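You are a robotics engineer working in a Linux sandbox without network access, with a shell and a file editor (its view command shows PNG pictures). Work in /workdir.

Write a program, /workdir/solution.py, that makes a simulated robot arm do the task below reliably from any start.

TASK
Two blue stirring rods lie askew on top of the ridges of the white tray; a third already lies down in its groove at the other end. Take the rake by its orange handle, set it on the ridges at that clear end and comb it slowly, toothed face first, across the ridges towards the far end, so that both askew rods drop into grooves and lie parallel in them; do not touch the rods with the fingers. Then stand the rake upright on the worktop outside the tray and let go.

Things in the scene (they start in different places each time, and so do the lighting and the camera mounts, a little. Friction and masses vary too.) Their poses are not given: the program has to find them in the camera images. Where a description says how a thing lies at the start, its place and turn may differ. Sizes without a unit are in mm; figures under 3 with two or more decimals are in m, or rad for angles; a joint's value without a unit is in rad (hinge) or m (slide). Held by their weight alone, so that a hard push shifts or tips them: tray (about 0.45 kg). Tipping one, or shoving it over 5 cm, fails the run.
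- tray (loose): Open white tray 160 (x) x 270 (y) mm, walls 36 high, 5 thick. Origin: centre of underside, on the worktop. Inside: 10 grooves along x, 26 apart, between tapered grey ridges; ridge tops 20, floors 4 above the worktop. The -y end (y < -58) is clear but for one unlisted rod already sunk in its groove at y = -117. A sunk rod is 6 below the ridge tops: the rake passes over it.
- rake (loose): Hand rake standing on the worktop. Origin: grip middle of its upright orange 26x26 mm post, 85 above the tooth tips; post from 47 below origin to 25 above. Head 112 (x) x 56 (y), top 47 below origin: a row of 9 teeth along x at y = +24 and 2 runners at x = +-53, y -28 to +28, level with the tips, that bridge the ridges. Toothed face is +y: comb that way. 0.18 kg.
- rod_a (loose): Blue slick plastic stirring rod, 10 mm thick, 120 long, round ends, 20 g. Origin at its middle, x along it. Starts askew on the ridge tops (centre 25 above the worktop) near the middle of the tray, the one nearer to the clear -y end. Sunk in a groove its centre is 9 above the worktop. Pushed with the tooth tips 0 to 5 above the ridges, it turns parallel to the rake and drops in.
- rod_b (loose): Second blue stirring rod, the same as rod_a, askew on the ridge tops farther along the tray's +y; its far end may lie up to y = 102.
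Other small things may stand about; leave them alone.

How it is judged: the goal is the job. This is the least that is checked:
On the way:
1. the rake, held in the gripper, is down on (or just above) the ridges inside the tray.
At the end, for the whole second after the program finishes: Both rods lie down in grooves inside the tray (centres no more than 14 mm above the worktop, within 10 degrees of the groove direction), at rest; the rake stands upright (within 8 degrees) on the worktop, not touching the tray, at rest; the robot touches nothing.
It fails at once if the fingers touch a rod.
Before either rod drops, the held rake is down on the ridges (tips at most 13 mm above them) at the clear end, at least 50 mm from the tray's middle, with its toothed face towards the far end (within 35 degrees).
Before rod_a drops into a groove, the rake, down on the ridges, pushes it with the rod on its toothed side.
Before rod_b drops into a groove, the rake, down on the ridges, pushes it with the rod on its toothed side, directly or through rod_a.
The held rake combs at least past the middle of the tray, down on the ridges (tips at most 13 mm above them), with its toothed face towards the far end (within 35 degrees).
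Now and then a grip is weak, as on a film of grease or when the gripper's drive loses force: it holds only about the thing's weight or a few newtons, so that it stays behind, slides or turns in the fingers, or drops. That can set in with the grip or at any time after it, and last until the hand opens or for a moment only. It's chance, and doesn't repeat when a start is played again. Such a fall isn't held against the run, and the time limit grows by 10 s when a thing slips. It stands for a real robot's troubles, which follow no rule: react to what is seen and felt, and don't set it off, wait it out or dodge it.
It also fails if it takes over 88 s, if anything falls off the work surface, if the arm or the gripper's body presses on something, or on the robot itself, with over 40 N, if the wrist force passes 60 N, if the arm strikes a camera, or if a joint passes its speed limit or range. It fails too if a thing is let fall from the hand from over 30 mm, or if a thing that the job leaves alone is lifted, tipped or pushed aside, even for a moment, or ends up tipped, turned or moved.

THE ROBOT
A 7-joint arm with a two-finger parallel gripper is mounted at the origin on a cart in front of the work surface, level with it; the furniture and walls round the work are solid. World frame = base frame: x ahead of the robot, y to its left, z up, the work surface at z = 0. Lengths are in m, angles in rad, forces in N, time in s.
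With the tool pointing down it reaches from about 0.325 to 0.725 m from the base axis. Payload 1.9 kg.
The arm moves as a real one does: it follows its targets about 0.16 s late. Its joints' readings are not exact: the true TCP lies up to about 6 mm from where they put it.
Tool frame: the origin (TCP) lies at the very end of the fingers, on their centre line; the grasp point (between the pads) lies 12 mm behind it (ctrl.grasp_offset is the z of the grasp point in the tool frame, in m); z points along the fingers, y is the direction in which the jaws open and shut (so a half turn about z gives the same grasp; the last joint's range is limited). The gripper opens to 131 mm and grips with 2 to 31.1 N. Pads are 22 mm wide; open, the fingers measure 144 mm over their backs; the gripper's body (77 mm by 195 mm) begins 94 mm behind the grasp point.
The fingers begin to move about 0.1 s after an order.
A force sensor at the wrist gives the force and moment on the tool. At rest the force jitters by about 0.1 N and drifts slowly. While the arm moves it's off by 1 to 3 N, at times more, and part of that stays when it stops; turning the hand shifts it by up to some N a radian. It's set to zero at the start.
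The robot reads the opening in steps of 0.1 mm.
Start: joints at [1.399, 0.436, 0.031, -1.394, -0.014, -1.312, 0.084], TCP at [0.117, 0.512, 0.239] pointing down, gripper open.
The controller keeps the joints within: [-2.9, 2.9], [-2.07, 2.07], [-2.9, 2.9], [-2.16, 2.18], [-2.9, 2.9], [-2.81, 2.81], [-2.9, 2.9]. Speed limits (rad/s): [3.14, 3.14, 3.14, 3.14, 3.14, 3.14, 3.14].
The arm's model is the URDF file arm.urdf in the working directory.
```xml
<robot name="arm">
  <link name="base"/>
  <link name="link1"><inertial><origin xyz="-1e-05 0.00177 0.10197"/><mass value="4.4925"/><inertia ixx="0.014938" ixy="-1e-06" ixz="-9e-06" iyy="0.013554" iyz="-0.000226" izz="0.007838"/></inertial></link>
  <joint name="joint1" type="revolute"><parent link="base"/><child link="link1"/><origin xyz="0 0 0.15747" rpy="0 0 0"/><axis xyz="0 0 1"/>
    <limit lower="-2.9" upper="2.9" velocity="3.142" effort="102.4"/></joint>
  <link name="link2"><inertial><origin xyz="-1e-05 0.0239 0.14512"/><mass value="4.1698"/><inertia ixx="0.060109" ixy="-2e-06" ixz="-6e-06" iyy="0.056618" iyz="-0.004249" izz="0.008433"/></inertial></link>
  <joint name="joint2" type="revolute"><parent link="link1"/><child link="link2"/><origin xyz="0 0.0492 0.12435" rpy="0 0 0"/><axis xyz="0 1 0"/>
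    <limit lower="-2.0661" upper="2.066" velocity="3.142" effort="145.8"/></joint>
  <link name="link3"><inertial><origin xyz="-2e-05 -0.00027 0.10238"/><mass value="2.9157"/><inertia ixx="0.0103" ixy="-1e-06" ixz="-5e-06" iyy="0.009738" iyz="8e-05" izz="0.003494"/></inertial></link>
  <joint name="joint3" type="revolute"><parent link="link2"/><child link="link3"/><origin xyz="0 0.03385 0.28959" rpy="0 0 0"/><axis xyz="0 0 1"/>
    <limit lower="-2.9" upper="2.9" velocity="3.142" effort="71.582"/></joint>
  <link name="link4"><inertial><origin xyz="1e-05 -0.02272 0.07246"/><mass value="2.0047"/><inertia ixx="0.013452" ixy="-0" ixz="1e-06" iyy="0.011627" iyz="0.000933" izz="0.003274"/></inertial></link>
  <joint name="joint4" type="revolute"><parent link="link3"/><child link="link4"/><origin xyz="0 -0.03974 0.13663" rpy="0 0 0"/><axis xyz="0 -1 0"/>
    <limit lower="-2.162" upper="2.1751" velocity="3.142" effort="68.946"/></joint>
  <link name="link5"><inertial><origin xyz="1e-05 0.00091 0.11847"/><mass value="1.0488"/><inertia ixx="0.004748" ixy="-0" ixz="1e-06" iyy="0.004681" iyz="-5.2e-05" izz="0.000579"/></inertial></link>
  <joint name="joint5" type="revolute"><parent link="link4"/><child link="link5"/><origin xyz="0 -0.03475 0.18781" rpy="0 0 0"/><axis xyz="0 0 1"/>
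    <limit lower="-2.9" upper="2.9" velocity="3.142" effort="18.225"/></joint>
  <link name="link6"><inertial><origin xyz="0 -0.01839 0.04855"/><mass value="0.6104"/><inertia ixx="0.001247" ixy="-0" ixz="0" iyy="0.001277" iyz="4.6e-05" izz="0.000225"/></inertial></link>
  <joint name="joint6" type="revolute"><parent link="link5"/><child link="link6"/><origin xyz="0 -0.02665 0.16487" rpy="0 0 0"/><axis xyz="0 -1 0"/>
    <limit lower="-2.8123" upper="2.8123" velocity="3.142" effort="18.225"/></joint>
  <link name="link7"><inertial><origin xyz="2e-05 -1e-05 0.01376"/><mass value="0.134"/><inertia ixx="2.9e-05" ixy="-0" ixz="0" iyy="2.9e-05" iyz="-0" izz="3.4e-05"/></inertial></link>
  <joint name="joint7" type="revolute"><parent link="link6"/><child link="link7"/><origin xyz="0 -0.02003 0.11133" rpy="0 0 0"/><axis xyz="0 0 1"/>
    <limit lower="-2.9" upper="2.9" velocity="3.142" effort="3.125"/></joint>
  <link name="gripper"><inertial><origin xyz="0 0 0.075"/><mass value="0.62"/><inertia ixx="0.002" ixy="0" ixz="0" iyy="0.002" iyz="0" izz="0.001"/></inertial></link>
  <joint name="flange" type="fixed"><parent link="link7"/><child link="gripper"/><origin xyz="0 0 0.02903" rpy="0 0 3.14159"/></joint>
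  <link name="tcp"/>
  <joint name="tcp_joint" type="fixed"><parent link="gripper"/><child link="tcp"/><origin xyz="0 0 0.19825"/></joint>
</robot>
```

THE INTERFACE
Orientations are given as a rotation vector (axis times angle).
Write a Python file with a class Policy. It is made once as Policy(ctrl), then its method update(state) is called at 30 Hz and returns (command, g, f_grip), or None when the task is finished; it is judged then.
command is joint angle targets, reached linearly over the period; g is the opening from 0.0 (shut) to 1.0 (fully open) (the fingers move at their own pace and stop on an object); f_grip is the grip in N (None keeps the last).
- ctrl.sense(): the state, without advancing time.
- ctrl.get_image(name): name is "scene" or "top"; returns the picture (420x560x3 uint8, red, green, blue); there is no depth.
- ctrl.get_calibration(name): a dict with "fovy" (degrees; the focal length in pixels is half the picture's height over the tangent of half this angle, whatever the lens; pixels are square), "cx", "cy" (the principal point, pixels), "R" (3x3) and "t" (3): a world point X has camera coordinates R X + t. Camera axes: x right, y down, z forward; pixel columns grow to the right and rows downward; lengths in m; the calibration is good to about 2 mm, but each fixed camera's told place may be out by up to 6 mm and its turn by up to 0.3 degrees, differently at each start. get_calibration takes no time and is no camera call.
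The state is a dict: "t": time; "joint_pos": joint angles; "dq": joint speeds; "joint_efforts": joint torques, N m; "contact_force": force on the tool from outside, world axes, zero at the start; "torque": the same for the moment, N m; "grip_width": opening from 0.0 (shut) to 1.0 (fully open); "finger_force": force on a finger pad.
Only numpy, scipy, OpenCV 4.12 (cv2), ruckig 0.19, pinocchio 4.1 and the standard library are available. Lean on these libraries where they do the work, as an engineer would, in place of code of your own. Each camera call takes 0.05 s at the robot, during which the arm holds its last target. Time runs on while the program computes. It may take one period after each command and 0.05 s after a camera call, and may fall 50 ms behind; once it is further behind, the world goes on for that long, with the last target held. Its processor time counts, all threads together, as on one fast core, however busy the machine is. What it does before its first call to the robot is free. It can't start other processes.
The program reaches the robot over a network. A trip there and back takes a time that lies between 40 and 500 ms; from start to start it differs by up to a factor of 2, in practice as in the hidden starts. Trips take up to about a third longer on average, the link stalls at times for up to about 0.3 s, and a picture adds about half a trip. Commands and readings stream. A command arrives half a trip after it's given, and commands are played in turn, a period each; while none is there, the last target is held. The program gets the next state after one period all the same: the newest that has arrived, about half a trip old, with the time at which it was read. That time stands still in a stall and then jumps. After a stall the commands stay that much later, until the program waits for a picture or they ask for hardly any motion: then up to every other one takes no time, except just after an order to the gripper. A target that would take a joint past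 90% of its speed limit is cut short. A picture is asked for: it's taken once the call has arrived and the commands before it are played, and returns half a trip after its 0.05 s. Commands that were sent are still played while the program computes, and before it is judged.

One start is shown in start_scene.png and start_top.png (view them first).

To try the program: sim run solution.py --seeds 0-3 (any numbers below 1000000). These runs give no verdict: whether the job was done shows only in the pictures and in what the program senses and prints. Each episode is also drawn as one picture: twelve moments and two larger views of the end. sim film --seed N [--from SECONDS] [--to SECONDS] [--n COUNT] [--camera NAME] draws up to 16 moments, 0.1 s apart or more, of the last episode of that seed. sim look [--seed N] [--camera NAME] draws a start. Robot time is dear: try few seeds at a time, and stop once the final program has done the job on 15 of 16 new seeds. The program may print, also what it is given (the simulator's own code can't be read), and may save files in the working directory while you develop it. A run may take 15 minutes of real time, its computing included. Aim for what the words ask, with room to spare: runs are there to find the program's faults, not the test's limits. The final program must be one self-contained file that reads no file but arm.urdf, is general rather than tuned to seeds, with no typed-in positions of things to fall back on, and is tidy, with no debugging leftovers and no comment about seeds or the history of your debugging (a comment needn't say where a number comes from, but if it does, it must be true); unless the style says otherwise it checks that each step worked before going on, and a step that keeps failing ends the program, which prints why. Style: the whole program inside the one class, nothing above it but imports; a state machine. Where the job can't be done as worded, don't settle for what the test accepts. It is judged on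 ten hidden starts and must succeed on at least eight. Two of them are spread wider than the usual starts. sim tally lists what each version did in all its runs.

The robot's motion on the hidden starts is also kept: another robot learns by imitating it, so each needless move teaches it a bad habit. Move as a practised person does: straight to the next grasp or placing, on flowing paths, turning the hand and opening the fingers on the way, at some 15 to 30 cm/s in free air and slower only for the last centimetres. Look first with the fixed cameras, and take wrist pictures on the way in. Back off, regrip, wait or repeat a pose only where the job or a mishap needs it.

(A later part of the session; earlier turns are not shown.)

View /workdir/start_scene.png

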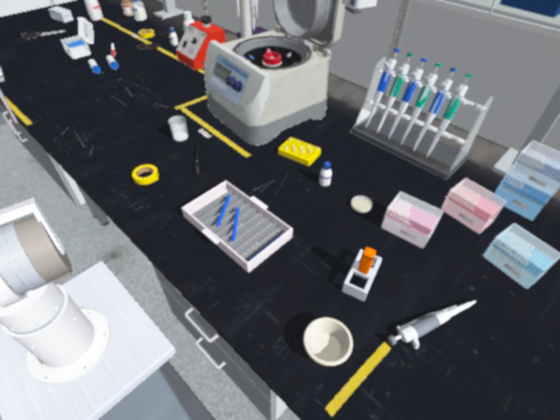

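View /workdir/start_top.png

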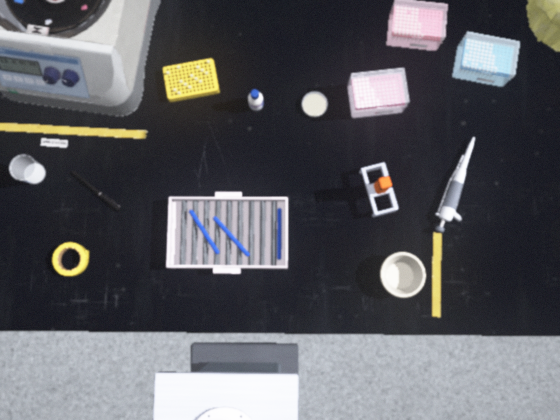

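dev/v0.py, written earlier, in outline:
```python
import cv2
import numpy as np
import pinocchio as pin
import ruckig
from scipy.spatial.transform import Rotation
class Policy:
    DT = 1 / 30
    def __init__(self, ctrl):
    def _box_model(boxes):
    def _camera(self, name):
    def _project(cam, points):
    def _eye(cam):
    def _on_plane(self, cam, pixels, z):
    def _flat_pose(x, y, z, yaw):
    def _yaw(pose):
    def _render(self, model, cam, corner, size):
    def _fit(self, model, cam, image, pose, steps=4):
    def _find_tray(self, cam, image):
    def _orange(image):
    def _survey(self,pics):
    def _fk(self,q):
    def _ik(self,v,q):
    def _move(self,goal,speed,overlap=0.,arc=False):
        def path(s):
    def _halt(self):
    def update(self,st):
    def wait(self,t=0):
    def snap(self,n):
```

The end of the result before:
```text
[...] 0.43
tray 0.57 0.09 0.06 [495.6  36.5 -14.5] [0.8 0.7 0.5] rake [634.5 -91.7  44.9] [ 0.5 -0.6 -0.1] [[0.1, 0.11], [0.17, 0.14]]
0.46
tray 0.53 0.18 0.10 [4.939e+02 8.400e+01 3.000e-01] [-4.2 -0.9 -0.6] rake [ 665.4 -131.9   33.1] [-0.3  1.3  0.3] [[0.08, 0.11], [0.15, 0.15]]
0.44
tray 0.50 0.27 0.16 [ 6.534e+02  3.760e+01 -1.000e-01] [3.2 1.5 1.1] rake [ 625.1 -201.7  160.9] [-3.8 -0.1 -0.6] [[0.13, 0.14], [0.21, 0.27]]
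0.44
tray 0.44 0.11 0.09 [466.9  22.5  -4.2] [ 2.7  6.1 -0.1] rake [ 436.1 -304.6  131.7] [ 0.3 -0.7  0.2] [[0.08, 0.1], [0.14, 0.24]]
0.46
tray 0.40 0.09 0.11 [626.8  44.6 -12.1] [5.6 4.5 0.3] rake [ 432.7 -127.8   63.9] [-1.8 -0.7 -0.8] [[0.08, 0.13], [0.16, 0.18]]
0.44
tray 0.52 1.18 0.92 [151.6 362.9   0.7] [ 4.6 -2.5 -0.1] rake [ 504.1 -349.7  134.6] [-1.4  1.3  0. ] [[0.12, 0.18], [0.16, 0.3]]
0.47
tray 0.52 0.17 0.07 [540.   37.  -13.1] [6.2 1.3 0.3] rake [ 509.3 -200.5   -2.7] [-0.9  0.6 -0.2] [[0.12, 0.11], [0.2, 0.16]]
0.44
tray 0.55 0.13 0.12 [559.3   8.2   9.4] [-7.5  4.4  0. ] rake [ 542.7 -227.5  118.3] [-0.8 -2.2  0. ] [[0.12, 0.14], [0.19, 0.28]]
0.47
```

```bash
cd /workdir; time sim run dev/v0.py --seeds 0,3 || sim run dev/v0.py --seeds 0-1; ls pics logs
```

```text
seed 0: ran (28.18 s, 0.43 s of it while the program computed)
  peaks (forces smoothed over 0.04 s; joint_speed as a share of its limit): {'wrist_N': 7.73, 'joint_speed': 0.55}
  printed:
    tray 0.51 0.17 0.09 [587.5  32.8 -16.9] [-1.9  1.9  0.2] rake [ 565.6 -333.1   67.3] [-2.7 -2.1 -0.7] [[0.08, 0.12], [0.19, 0.23]]
    touch 0.02000720052987129 0.01804124885871415
    587
seed 3: stopped at 24.40 s: the force at the wrist passed 60 N (24.4 s, 0.42 s of it while the program computed)
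  peaks (forces smoothed over 0.04 s; joint_speed as a share of its limit): {'wrist_N': 62.05, 'joint_speed': 0.67}
  printed:
    tray 0.50 0.21 0.11 [607.7  54.    2.9] [0.2 4.5 0.3] rake [ 411.7 -196.2  144. ] [-1.8  1.2 -0.3] [[0.06, 0.1], [0.12, 0.22]]
    touch 0.013439423428245584 0.011999999999999983
seed 0 drawn, picture: /workdir/pics/film_14_0.png
seed 3 drawn, picture: /workdir/pics/film_14_3.png
2 run
logs:
v0_587.pkl

pics:
film_14_0.png
film_14_3.png
look_1.png
look_2.png
look_3.png
look_4.png

real	0m28.421s
user	0m0.032s
sys	0m0.000s
```

View /workdir/pics/film_14_0.png

View /workdir/pics/film_14_3.png

```bash
cd /workdir; python3 -c "import matplotlib" ; cat > /tmp/p.py <<'E'
import pickle,numpy as np,cv2,sys
log,sn,cams,T,R=pickle.load(open('logs/v0_587.pkl','rb'));L=np.array(log)
np.set_printoptions(suppress=True,linewidth=200,precision=2)
for r in L[100::6]:print(np.r_[r[:2],r[2:5]*1e3,r[6:9]*1e3,r[9:15],r[15]*131,r[16]])
sys.path.insert(0,'dev');from v0 import Policy
P=Policy(None);rows=[]
for k in('grip','hover','down','end','set'):
    pics,st=sn[k];p=P._fk(st['joint_pos']).translation;r=[]
    for n in pics:
        u=P._project(cams[n],p).round();r.append(cv2.resize(cv2.getRectSubPix(pics[n],(111,131),tuple(u))[:,:,::-1],None,fx=3.6,fy=3.6,interpolation=cv2.INTER_CUBIC))
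    rows.append(np.vstack(r))
cv2.imwrite('/tmp/a.png',np.hstack(rows))
E
python3 /tmp/p.py
```

View /tmp/a.png

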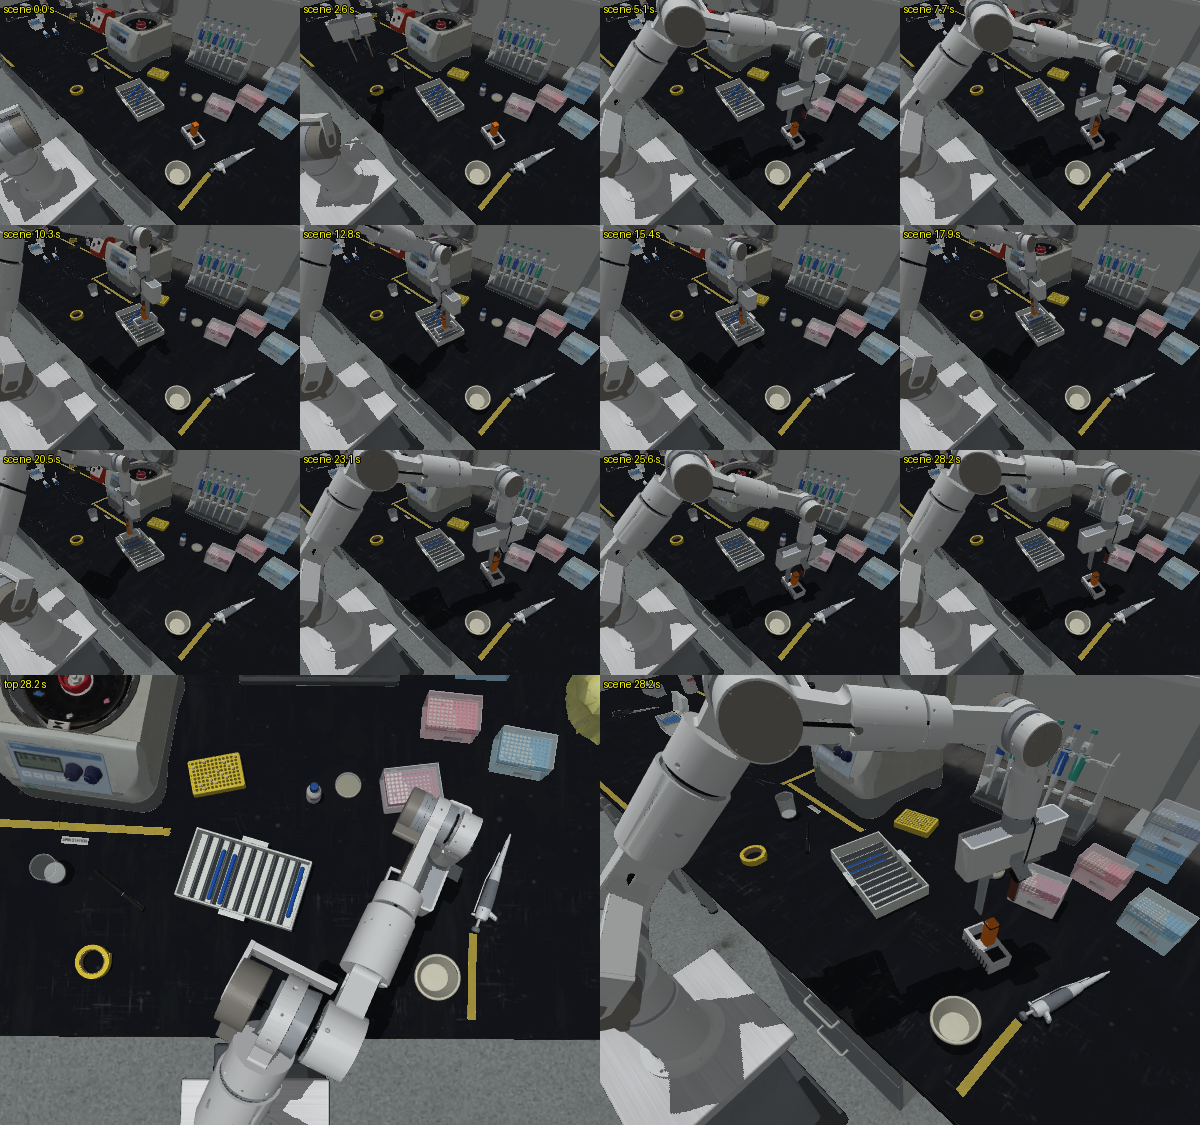

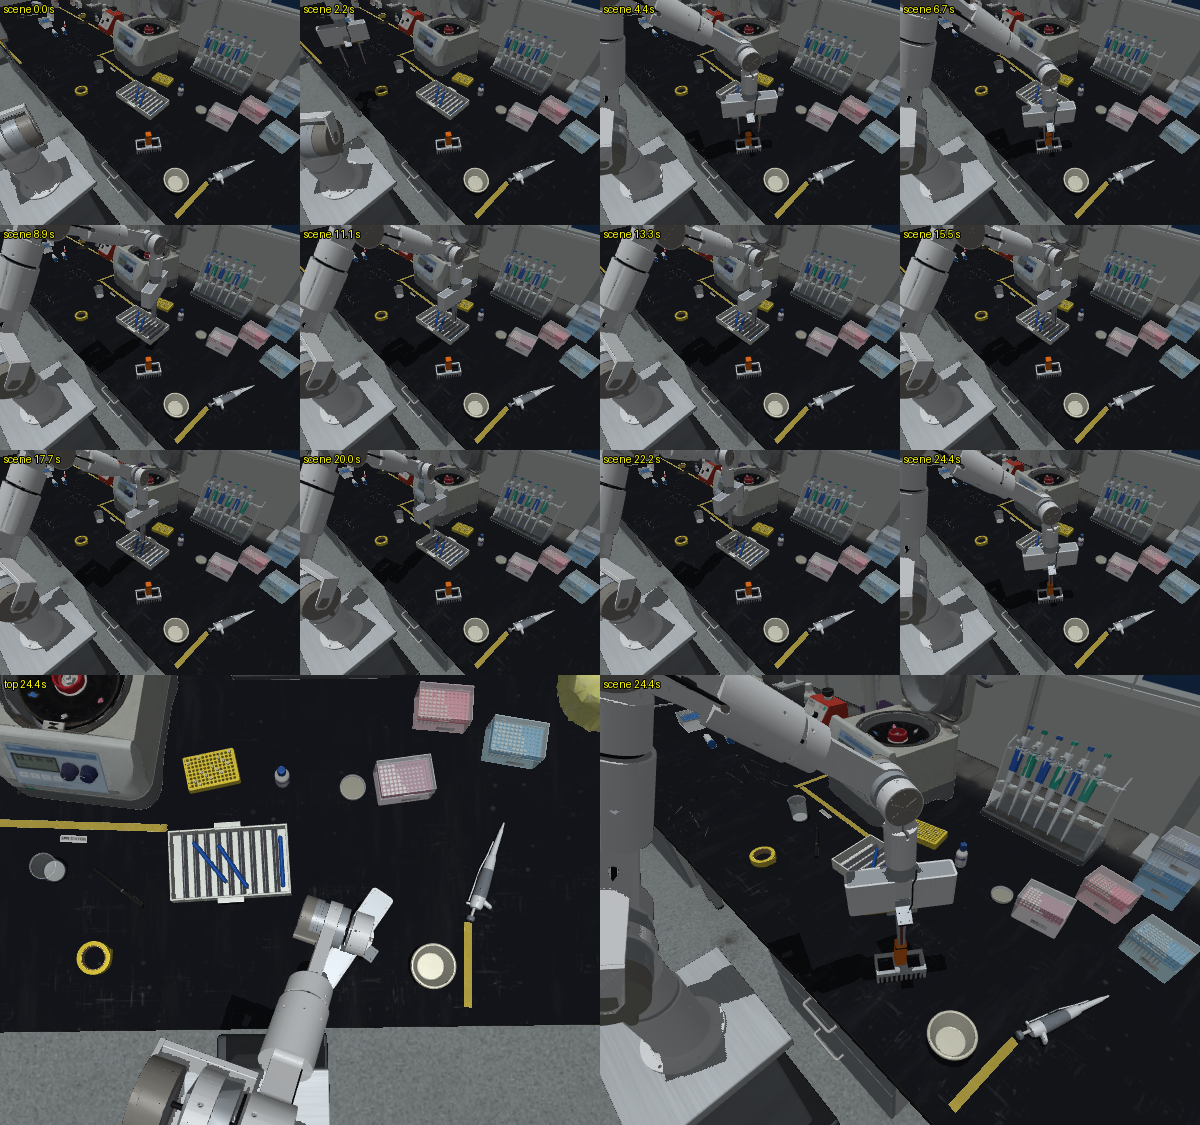

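```text
[   3.37    4.3   583.93 -286.33  153.5   613.93 -158.25  160.39    0.65   -0.37    0.68    0.01   -0.02    0.     72.      0.  ]
[   3.57    4.5   568.63 -326.08  148.56  599.58 -232.45  154.79    0.36    0.19   -0.89   -0.01   -0.03    0.     72.      0.  ]
[   3.77    4.71  565.63 -333.08  129.58  578.05 -299.7   149.52   -0.51   -1.56    0.46   -0.06    0.02    0.     72.      0.  ]
[   3.97    4.89  565.63 -333.08  105.58  566.96 -328.59  143.47    0.03   -0.72    0.55   -0.05    0.01   -0.01   72.      0.  ]
[   4.17    5.11  565.63 -333.08   81.72  566.35 -331.43  122.19   -0.8    -0.08   -0.62    0.01    0.01   -0.     72.      0.  ]
[   4.37    5.31  565.63 -333.08   68.43  566.23 -332.03   98.8     0.53   -0.68   -0.76    0.01   -0.02   -0.     72.      0.  ]
[   4.57    5.51  565.63 -333.08   68.    565.64 -332.34   76.31   -0.22   -0.6     0.06   -0.01   -0.     -0.     72.      0.  ]
[   4.77    5.7   565.63 -333.08   68.    565.73 -332.81   68.68   -0.03   -0.04    0.02   -0.01   -0.01    0.01   72.      0.  ]
[   4.97    5.9   565.63 -333.08   68.    565.86 -333.16   68.48    0.13   -0.03    0.12   -0.     -0.01   -0.     40.06    0.  ]
[   5.17    6.08  565.63 -333.08   68.    565.83 -333.17   68.34    0.33    0.3     0.94    0.04    0.04   -0.01   25.83   31.  ]
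[   5.37    6.31  565.63 -333.08   68.    565.83 -333.17   68.33    0.18    0.21    0.95    0.04    0.03   -0.01   25.83   31.  ]
[   5.57    6.49  565.63 -333.08   68.    565.84 -333.19   68.33    0.37    0.38    1.43    0.07    0.03    0.     25.83   31.  ]
[   5.77    7.28  565.63 -333.08   68.67  565.86 -333.19   68.31    0.32    0.59    2.75    0.12    0.07   -0.01   25.83   31.  ]
[   5.97    7.47  565.63 -333.08   85.12  565.87 -333.19   68.31    0.27    0.42    3.09    0.13    0.07   -0.01   25.83   31.  ]
[   6.17    7.67  565.63 -333.08  120.45  563.66 -331.86   68.87   -0.69    0.3    -3.41    0.04    0.03   -0.01   25.83   30.99]
[   6.37    7.87  565.6  -331.37  145.1   565.13 -333.19   95.18    0.52    0.08   -1.66   -0.02   -0.03   -0.01   25.83   30.99]
[   6.57    8.07  565.27 -309.35  148.    565.63 -333.75  129.79   -0.36    0.89   -2.03    0.     -0.02   -0.     25.83   30.99]
[   6.77    8.27  564.56 -262.98  148.    565.03 -329.09  145.86    0.8    -0.93   -2.38   -0.11   -0.06    0.     25.83   30.99]
[   6.97    8.46  563.8  -212.98  148.    564.27 -302.18  147.69   -0.72   -0.84   -1.89   -0.08   -0.02    0.     25.83   30.99]
[   7.17    8.68  563.04 -162.99  148.    564.51 -250.52  148.78    0.95   -1.3    -3.25   -0.02   -0.04   -0.     25.83   30.99]
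[   7.37    8.88  562.28 -113.    148.    563.94 -200.65  149.21    0.07   -0.62   -3.72   -0.03   -0.03   -0.01   25.83   30.99]
[   7.57    9.06  561.62  -69.86  148.    563.34 -154.94  149.45   -0.65   -1.62   -1.79   -0.04   -0.03   -0.01   25.83   30.99]
[   7.77    9.27  561.38  -53.91  148.    562.71 -103.19  149.66    1.76   -1.04   -2.44   -0.02   -0.03   -0.01   25.83   30.99]
[  7.97   9.45 561.37 -53.34 148.   562.2  -67.36 149.81   0.85  -0.28  -1.47   0.02  -0.04  -0.01  25.83  30.99]
[  8.17   9.68 561.37 -53.34 148.   561.8  -54.38 149.62   0.78  -1.51  -1.88  -0.05  -0.04  -0.01  25.83  30.99]
[  8.37  10.44 561.37 -53.34 147.33 561.37 -53.37 148.04   0.67  -1.15  -2.05  -0.07  -0.04  -0.01  25.83  30.99]
[  8.57  10.64 561.37 -53.34 133.81 561.37 -53.34 147.99   0.63  -1.43  -2.21  -0.06  -0.04  -0.02  25.83  30.99]
[  8.77  10.84 561.37 -53.34 113.81 561.9  -53.41 144.04   0.58  -1.51  -2.1   -0.07  -0.05  -0.    25.83  30.99]
[  8.97  11.04 561.37 -53.34  96.54 561.2  -53.26 126.16   1.01  -1.52  -1.92  -0.07  -0.03  -0.02  25.83  30.99]
[  9.17  11.22 561.37 -53.34  93.21 561.21 -53.19 108.26   0.69  -0.78  -2.31  -0.06  -0.04  -0.02  25.83  30.99]
[  9.37  11.44 561.37 -53.34  92.21 561.01 -53.13  94.91   0.62  -1.43  -3.15  -0.07  -0.03  -0.02  25.83  30.99]
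[  9.57  11.63 561.37 -53.34  91.21 561.67 -53.2   93.38   0.55  -1.18  -1.79  -0.06  -0.04  -0.01  25.83  30.99]
[  9.77  11.84 561.37 -53.34  90.21 561.52 -53.16  92.08   0.63  -1.27  -2.2   -0.06  -0.04  -0.01  25.83  30.99]
[  9.97  12.03 561.37 -53.34  89.21 561.45 -53.18  91.     0.81  -1.36  -2.44  -0.07  -0.04  -0.02  25.83  30.99]
[ 10.17  12.24 561.37 -53.34  88.21 561.42 -53.16  89.91   0.79  -0.93  -2.38  -0.07  -0.03  -0.02  25.83  30.99]
[ 10.37  12.43 561.37 -53.34  87.21 561.4  -53.16  88.98   0.46  -0.85  -2.12  -0.07  -0.04  -0.01  25.83  30.99]
[ 10.57  12.64 561.37 -53.34  86.21 561.63 -53.25  88.39   0.25  -0.69  -0.07  -0.05   0.01  -0.    25.83  30.99]
[ 10.77  12.82 561.37 -53.34  88.23 561.77 -53.27  88.25  -0.55  -0.26   3.62   0.     0.25  -0.03  25.83  30.99]
[ 10.97  13.03 561.37 -53.34  90.01 561.81 -53.28  88.16  -1.54   0.15   7.43   0.09   0.47  -0.03  25.83  30.99]
[ 11.17  13.23 561.37 -53.34  90.01 561.7  -53.3   88.31   0.76  -0.58   1.15  -0.03  -0.09  -0.01  25.83  30.99]
[ 11.37  13.43 561.37 -53.34  90.01 560.77 -53.53  88.58   0.5   -0.88  -1.17  -0.1   -0.12   0.01  25.83  30.99]
[ 11.57  14.18 561.8  -51.91  90.01 561.31 -53.39  89.96   0.62  -0.96  -2.25  -0.05  -0.03  -0.01  25.83  30.99]
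[ 11.77  14.38 563.81 -45.31  90.01 561.35 -53.41  89.99   0.51  -0.98  -2.19  -0.06  -0.02  -0.01  25.83  30.99]
[ 11.97  14.58 565.84 -38.61  90.01 562.76 -50.01  90.81   0.85  -1.1   -2.74  -0.07  -0.03  -0.    25.83  30.99]
[ 12.17  14.78 567.88 -31.91  90.01 564.45 -43.4   90.34   0.81  -1.32  -1.82  -0.06  -0.04  -0.02  25.83  30.99]
[ 12.37  14.98 569.91 -25.21  90.01 566.48 -36.39  90.05   0.2   -1.12  -2.62  -0.07  -0.03  -0.02  25.83  30.99]
[ 12.57  15.18 571.95 -18.52  90.01 568.52 -29.68  89.98   0.53  -0.89  -2.31  -0.08  -0.04  -0.02  25.83  30.99]
[ 12.77  15.39 573.98 -11.82  90.01 570.52 -22.84  89.93   0.7   -1.74  -2.19  -0.08  -0.03  -0.    25.83  30.99]
[ 12.97  15.58 576.02  -5.12  90.01 572.46 -16.66  89.96   0.67  -1.82  -2.35  -0.08  -0.02  -0.01  25.83  30.99]
[ 13.17  15.78 578.05   1.58  90.01 574.54  -9.99  89.96   1.03  -0.87  -2.46  -0.07  -0.04  -0.01  25.83  30.99]
[ 13.37  15.99 580.09   8.27  90.01 576.66  -3.03  89.97   0.34  -1.1   -2.13  -0.07  -0.03  -0.01  25.83  30.99]
[ 13.57  16.19 582.12  14.97  90.01 578.56   3.33  89.95   1.04  -1.34  -2.58  -0.08  -0.03  -0.01  25.83  30.99]
[ 13.77  16.38 584.16  21.67  90.01 580.44   9.51  89.97   0.15  -1.77  -2.39  -0.08  -0.02  -0.01  25.83  30.99]
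[ 13.97  16.59 586.19  28.37  90.01 582.66  16.78  89.96   0.35  -1.36  -2.61  -0.07  -0.03  -0.01  25.83  30.99]
[ 14.17  16.79 588.23  35.06  90.01 584.39  22.12  90.01   0.63  -1.37  -2.65  -0.09  -0.04  -0.01  25.83  30.99]
[ 14.37  16.98 590.26  41.76  90.01 586.3   28.68  89.97   0.87  -1.29  -2.13  -0.08  -0.04  -0.    25.83  30.99]
[ 14.57  17.19 592.3   48.46  90.01 588.4   35.72  89.96   0.74  -1.4   -2.35  -0.07  -0.04  -0.01  25.83  31.  ]
[ 14.77  17.39 594.33  55.16  90.01 590.43  42.38  89.95   0.76  -1.44  -2.43  -0.1   -0.03  -0.02  25.83  31.  ]
[ 14.97  17.59 596.37  61.86  90.01 592.48  49.11  89.95   0.46  -0.86  -2.78  -0.08  -0.02  -0.01  25.83  31.  ]
[ 15.17  17.79 598.4   68.55  90.01 594.53  55.81  89.96   0.52  -1.33  -2.13  -0.07  -0.03  -0.01  25.83  31.  ]
[ 15.37  17.98 600.44  75.25  90.01 596.38  61.94  89.95   0.36  -0.83  -1.9   -0.07  -0.05  -0.01  25.83  31.  ]
[ 15.57  18.19 602.47  81.95  90.01 598.58  69.21  89.95   0.14  -1.85  -2.64  -0.08  -0.02  -0.02  25.83  31.  ]
[ 15.77  18.39 604.51  88.65  90.01 600.62  75.91  89.94   0.73  -1.15  -1.8   -0.06  -0.02  -0.02  25.83  31.  ]
[ 15.97  18.57 606.54  95.34  90.01 602.4   81.77  89.95   0.36  -0.93  -1.92  -0.07  -0.04  -0.01  25.83  31.  ]
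[ 16.17  18.77 608.58 102.04  90.01 604.52  88.76  89.94   0.69  -1.21  -1.99  -0.07  -0.03  -0.01  25.83  31.  ]
[ 16.37  18.98 610.61 108.74  90.01 606.55  95.46  89.94   0.39  -1.42  -2.66  -0.08  -0.04  -0.01  25.83  31.  ]
[ 16.57  19.19 611.37 111.23  90.01 608.76 102.75  89.93   0.07  -0.96  -2.15  -0.06  -0.04  -0.01  25.83  31.  ]
[ 16.77  19.39 611.37 111.23  90.01 610.71 109.35  89.89   0.54  -1.06  -2.66  -0.06  -0.04  -0.02  25.83  31.  ]
[ 16.97  20.13 611.37 111.23  90.67 611.39 111.2   90.06   0.7   -1.05  -2.09  -0.06  -0.04   0.    25.83  31.  ]
[ 17.17  20.32 611.37 111.23 106.4  611.36 111.22  89.97   0.84  -1.02  -2.2   -0.08  -0.04  -0.01  25.83  31.  ]
[ 17.37  20.54 611.37 111.23 134.96 610.33 111.01  92.35   0.64  -1.08  -2.92  -0.07  -0.03  -0.02  25.83  31.  ]
[ 17.57  20.74 611.23 109.91 147.73 611.59 111.19 115.97  -0.4   -1.28  -3.62  -0.07  -0.05  -0.    25.83  31.  ]
[ 17.77  20.94 609.14  89.61 148.   612.23 111.31 141.48   0.12  -1.84  -1.94  -0.07  -0.05  -0.01  25.83  31.  ]
[ 17.97  21.12 604.47  44.19 148.   611.01 108.73 147.28   1.39   0.37  -2.07   0.05  -0.07  -0.01  25.83  31.  ]
[ 18.17  21.33 599.35  -5.55 148.   607.84  79.39 147.85   1.63  -0.02  -2.24   0.02  -0.04  -0.02  25.83  31.  ]
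[ 18.37  21.54 594.23 -55.29 148.   603.21  29.42 148.35  -0.7   -0.09  -1.37  -0.04  -0.05  -0.01  25.83  31.  ]
[  18.57   21.74  589.11 -105.02  148.    598.19  -20.32  148.5     0.88   -0.03   -2.27   -0.02   -0.04   -0.01   25.83   31.  ]
[  18.77   21.93  583.98 -154.76  148.    593.31  -67.96  148.52    1.12   -0.14   -0.04   -0.02   -0.05    0.     25.83   31.  ]
[  18.97   22.13  578.86 -204.5   148.    588.13 -117.59  149.09    0.63   -0.63   -2.12   -0.02   -0.04    0.     25.83   31.  ]
[  19.17   22.15  573.74 -254.24  148.    587.68 -121.72  149.07    0.68   -0.05   -3.23   -0.01   -0.03   -0.     25.83   31.  ]
[  19.37   22.54  568.81 -302.18  148.    580.4  -188.27  148.78    0.25    1.91   -2.53    0.2    -0.02   -0.02   25.83   31.  ]
[  19.57   22.72  565.98 -329.63  147.99  577.09 -223.58  148.85   -0.09   -0.85   -1.9    -0.09    0.01   -0.     25.83   31.  ]
[  19.77   22.93  565.63 -333.08  140.66  571.95 -274.37  148.41   -0.63    1.1    -1.     -0.02   -0.02   -0.01   25.83   31.  ]
[  19.97   23.12  565.63 -333.08  121.14  566.86 -316.24  147.65   -0.3    -0.08   -1.5    -0.08    0.     -0.     25.83   31.  ]
[  20.17   23.34  565.63 -333.08  101.14  565.15 -331.87  145.57    0.16    0.06   -1.85   -0.02    0.02   -0.     25.83   31.  ]
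[  20.37   23.53  565.63 -333.08   81.17  566.06 -332.34  131.56    0.36    0.88   -2.88    0.01   -0.     -0.01   25.83   31.  ]
[  20.57   23.73  565.63 -333.08   69.34  565.7  -332.78  111.45    0.03   -0.1    -1.85   -0.     -0.02   -0.     25.83   31.  ]
[  20.77   23.93  565.63 -333.08   69.    565.7  -332.96   92.33    0.62   -0.54   -2.4     0.01   -0.01    0.     25.83   31.  ]
[  20.97   24.06  565.63 -333.08   69.    565.55 -332.96   79.34   -0.23    0.34   -3.17   -0.01   -0.02   -0.01   25.83   31.  ]
[  21.17   25.05  565.63 -333.08   69.    565.68 -333.07   69.03    0.09    0.     -2.13    0.01    0.01    0.     25.83   31.  ]
[  21.37   25.24  565.63 -333.08   69.    566.07 -333.63   69.98    0.05   -0.38    0.49   -0.      0.01    0.     42.3     0.  ]
[  21.57   25.44  565.63 -333.08   69.    565.97 -333.53   69.7     0.16    0.04    0.06   -0.     -0.01   -0.01   71.01    0.  ]
[  21.77   25.64  565.63 -333.08   74.33  565.81 -333.38   69.42   -0.01    0.12    0.03   -0.01    0.01    0.01   72.      0.  ]
[  21.97   25.84  565.63 -333.08  104.08  565.68 -333.27   69.25    0.17   -0.13    0.34   -0.01   -0.02    0.01   72.      0.  ]
[  22.17   26.04  565.63 -333.08  141.97  564.57 -332.54   79.73   -0.35   -0.97   -0.71    0.      0.      0.     72.      0.  ]
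[  22.37   26.25  565.63 -333.08  159.23  565.7  -333.58  116.9    -0.16   -0.56    0.41   -0.01    0.      0.01   72.      0.  ]
[  22.57   26.44  565.63 -333.08  160.    566.1  -334.24  149.32    0.36   -0.78    0.27    0.     -0.      0.     72.      0.  ]
[  22.77   26.65  565.63 -333.08  160.    565.33 -333.53  158.99    0.08    0.06   -0.14   -0.      0.      0.     72.      0.  ]
Traceback (most recent call last):
  File "<string>", line 1, in <module>
    import matplotlib
ModuleNotFoundError: No module named 'matplotlib'
```

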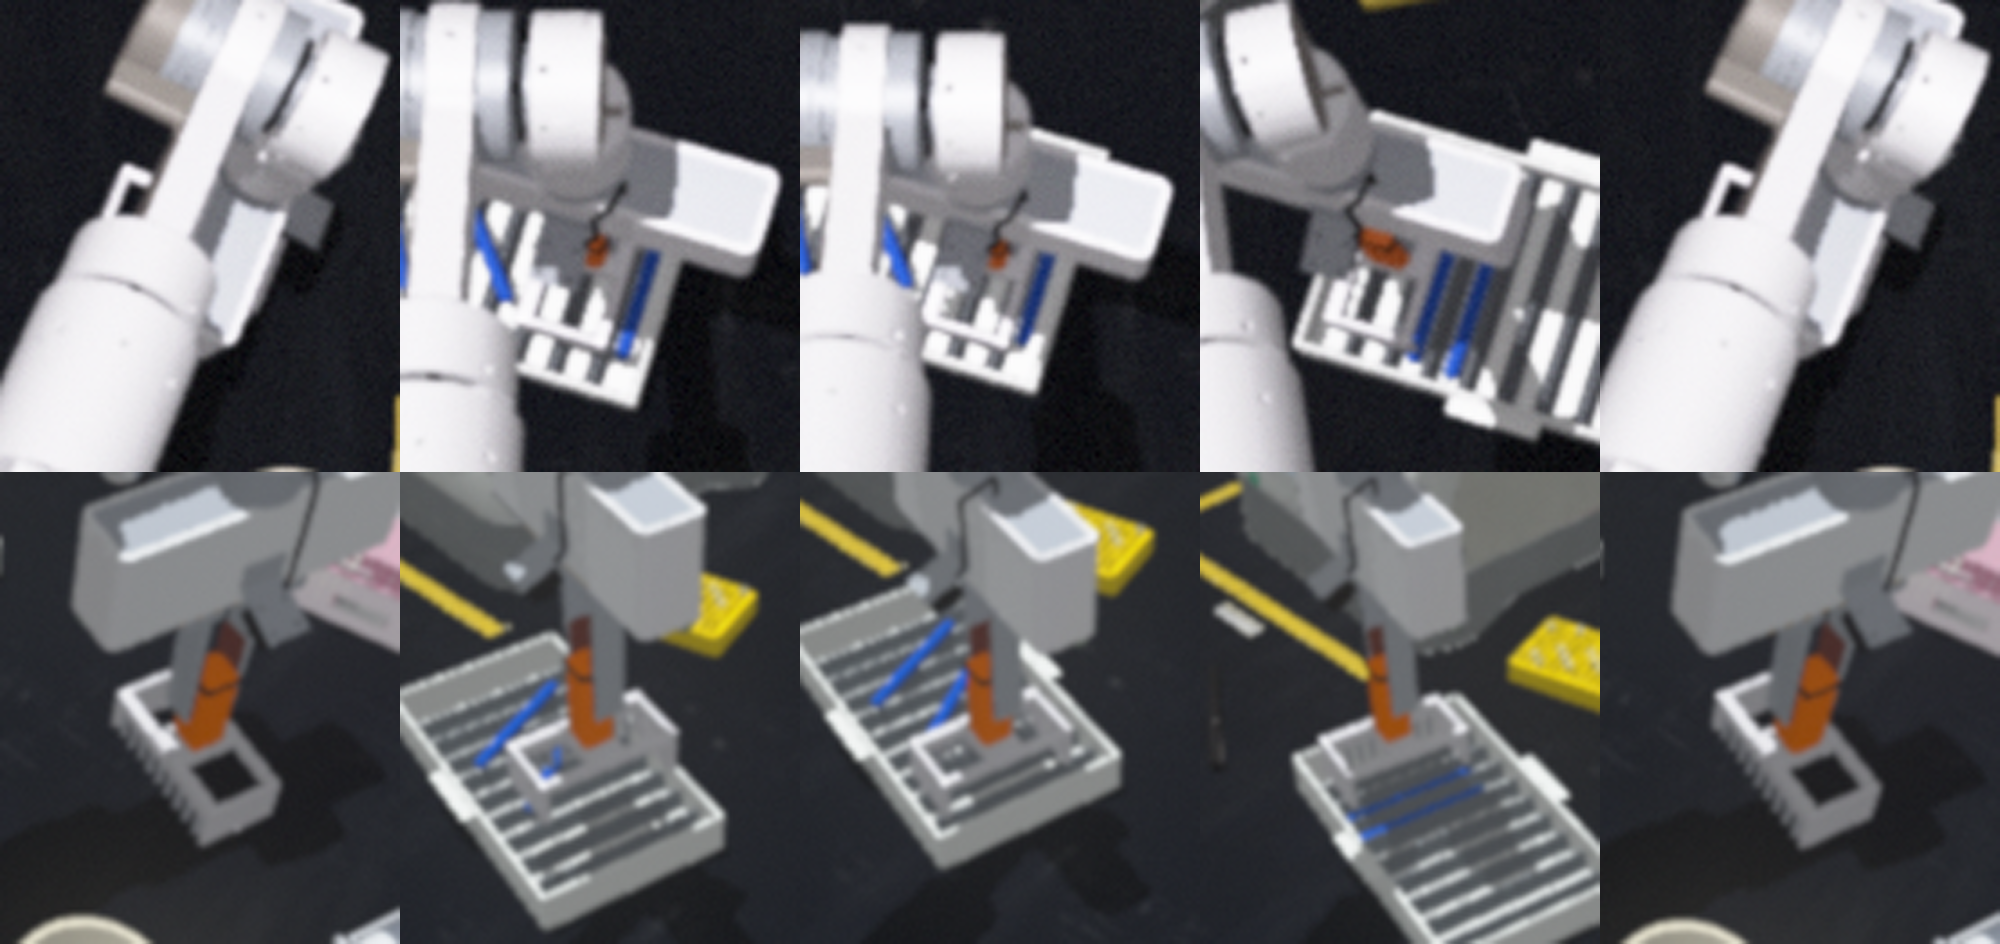

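```bash
cd /workdir; cat > /tmp/p.py <<'E'
import pickle,numpy as np,cv2,sys
log,sn,cams,T,R=pickle.load(open('logs/v0_587.pkl','rb'))
sys.path.insert(0,'dev');from v0 import Policy
P=Policy(None);rows=[]
M=P._box_model([(-11,11,13,20,-106,0,0),(-11,11,-20,-13,-106,0,0),(-13,13,-13,13,-42,30,0),(-38,38,-97,97,-180,-106,0),(-85,-40,-18,18,-112,-80,0)])
for k in('grip','hover','end'):
    pics,st=sn[k];H=P._fk(st['joint_pos']);n='scene';Z=9
    u=P._project(cams[n],H.translation).round()+[0,-15];im=cv2.getRectSubPix(pics[n],(71,91),tuple(u))
    f=im.astype(np.float32);o=np.clip(np.minimum(f[...,0]-f[...,1],f[...,1]-f[...,2])*3,0,255).astype(np.uint8)
    a=cv2.resize(im[:,:,::-1],None,fx=Z,fy=Z,interpolation=cv2.INTER_CUBIC);a=cv2.convertScaleAbs(a,alpha=1.5)
    b=cv2.resize(np.dstack([o]*3),None,fx=Z,fy=Z,interpolation=cv2.INTER_CUBIC)
    c=cams[n]@H.homogeneous;e=P._eye(c)
    for q,nn in zip(M['quads'],M['normals']):
        if (e-q[0])@nn>0:
            for t in(a,b):cv2.polylines(t,[((P._project(c,q)-u+[35.5,45.5])*Z).astype(np.int32)],1,(0,255,0))
    rows.append(np.vstack([a,b]))
cv2.imwrite('/tmp/a.png',np.hstack(rows))
E
python3 /tmp/p.py
```

View /tmp/a.png

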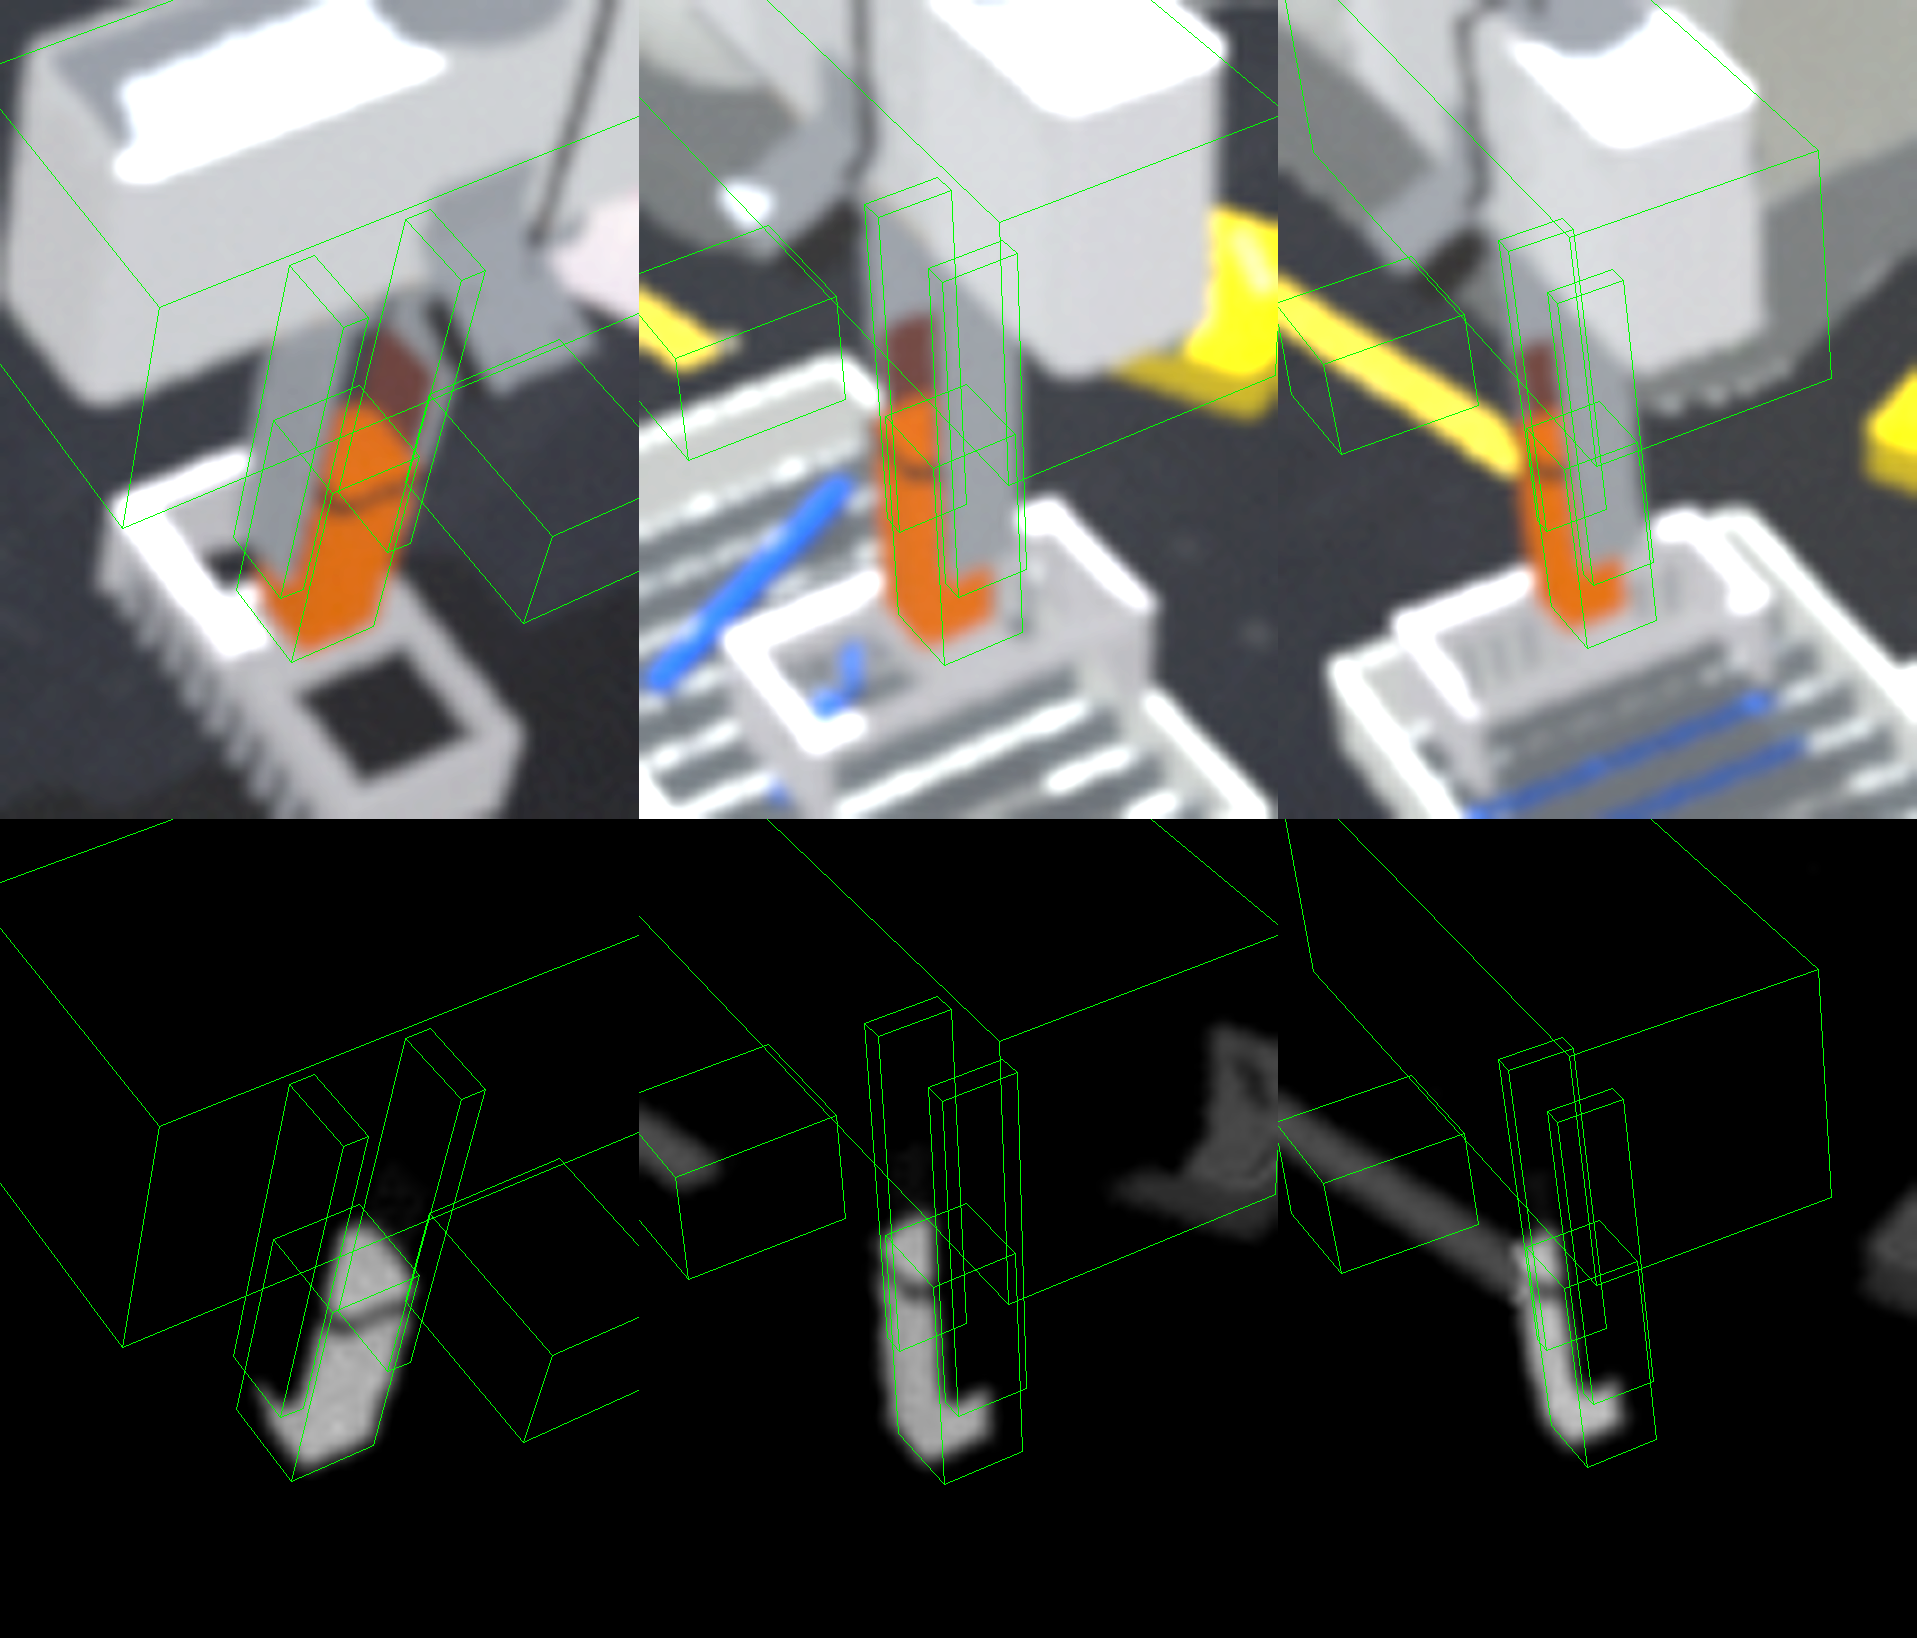

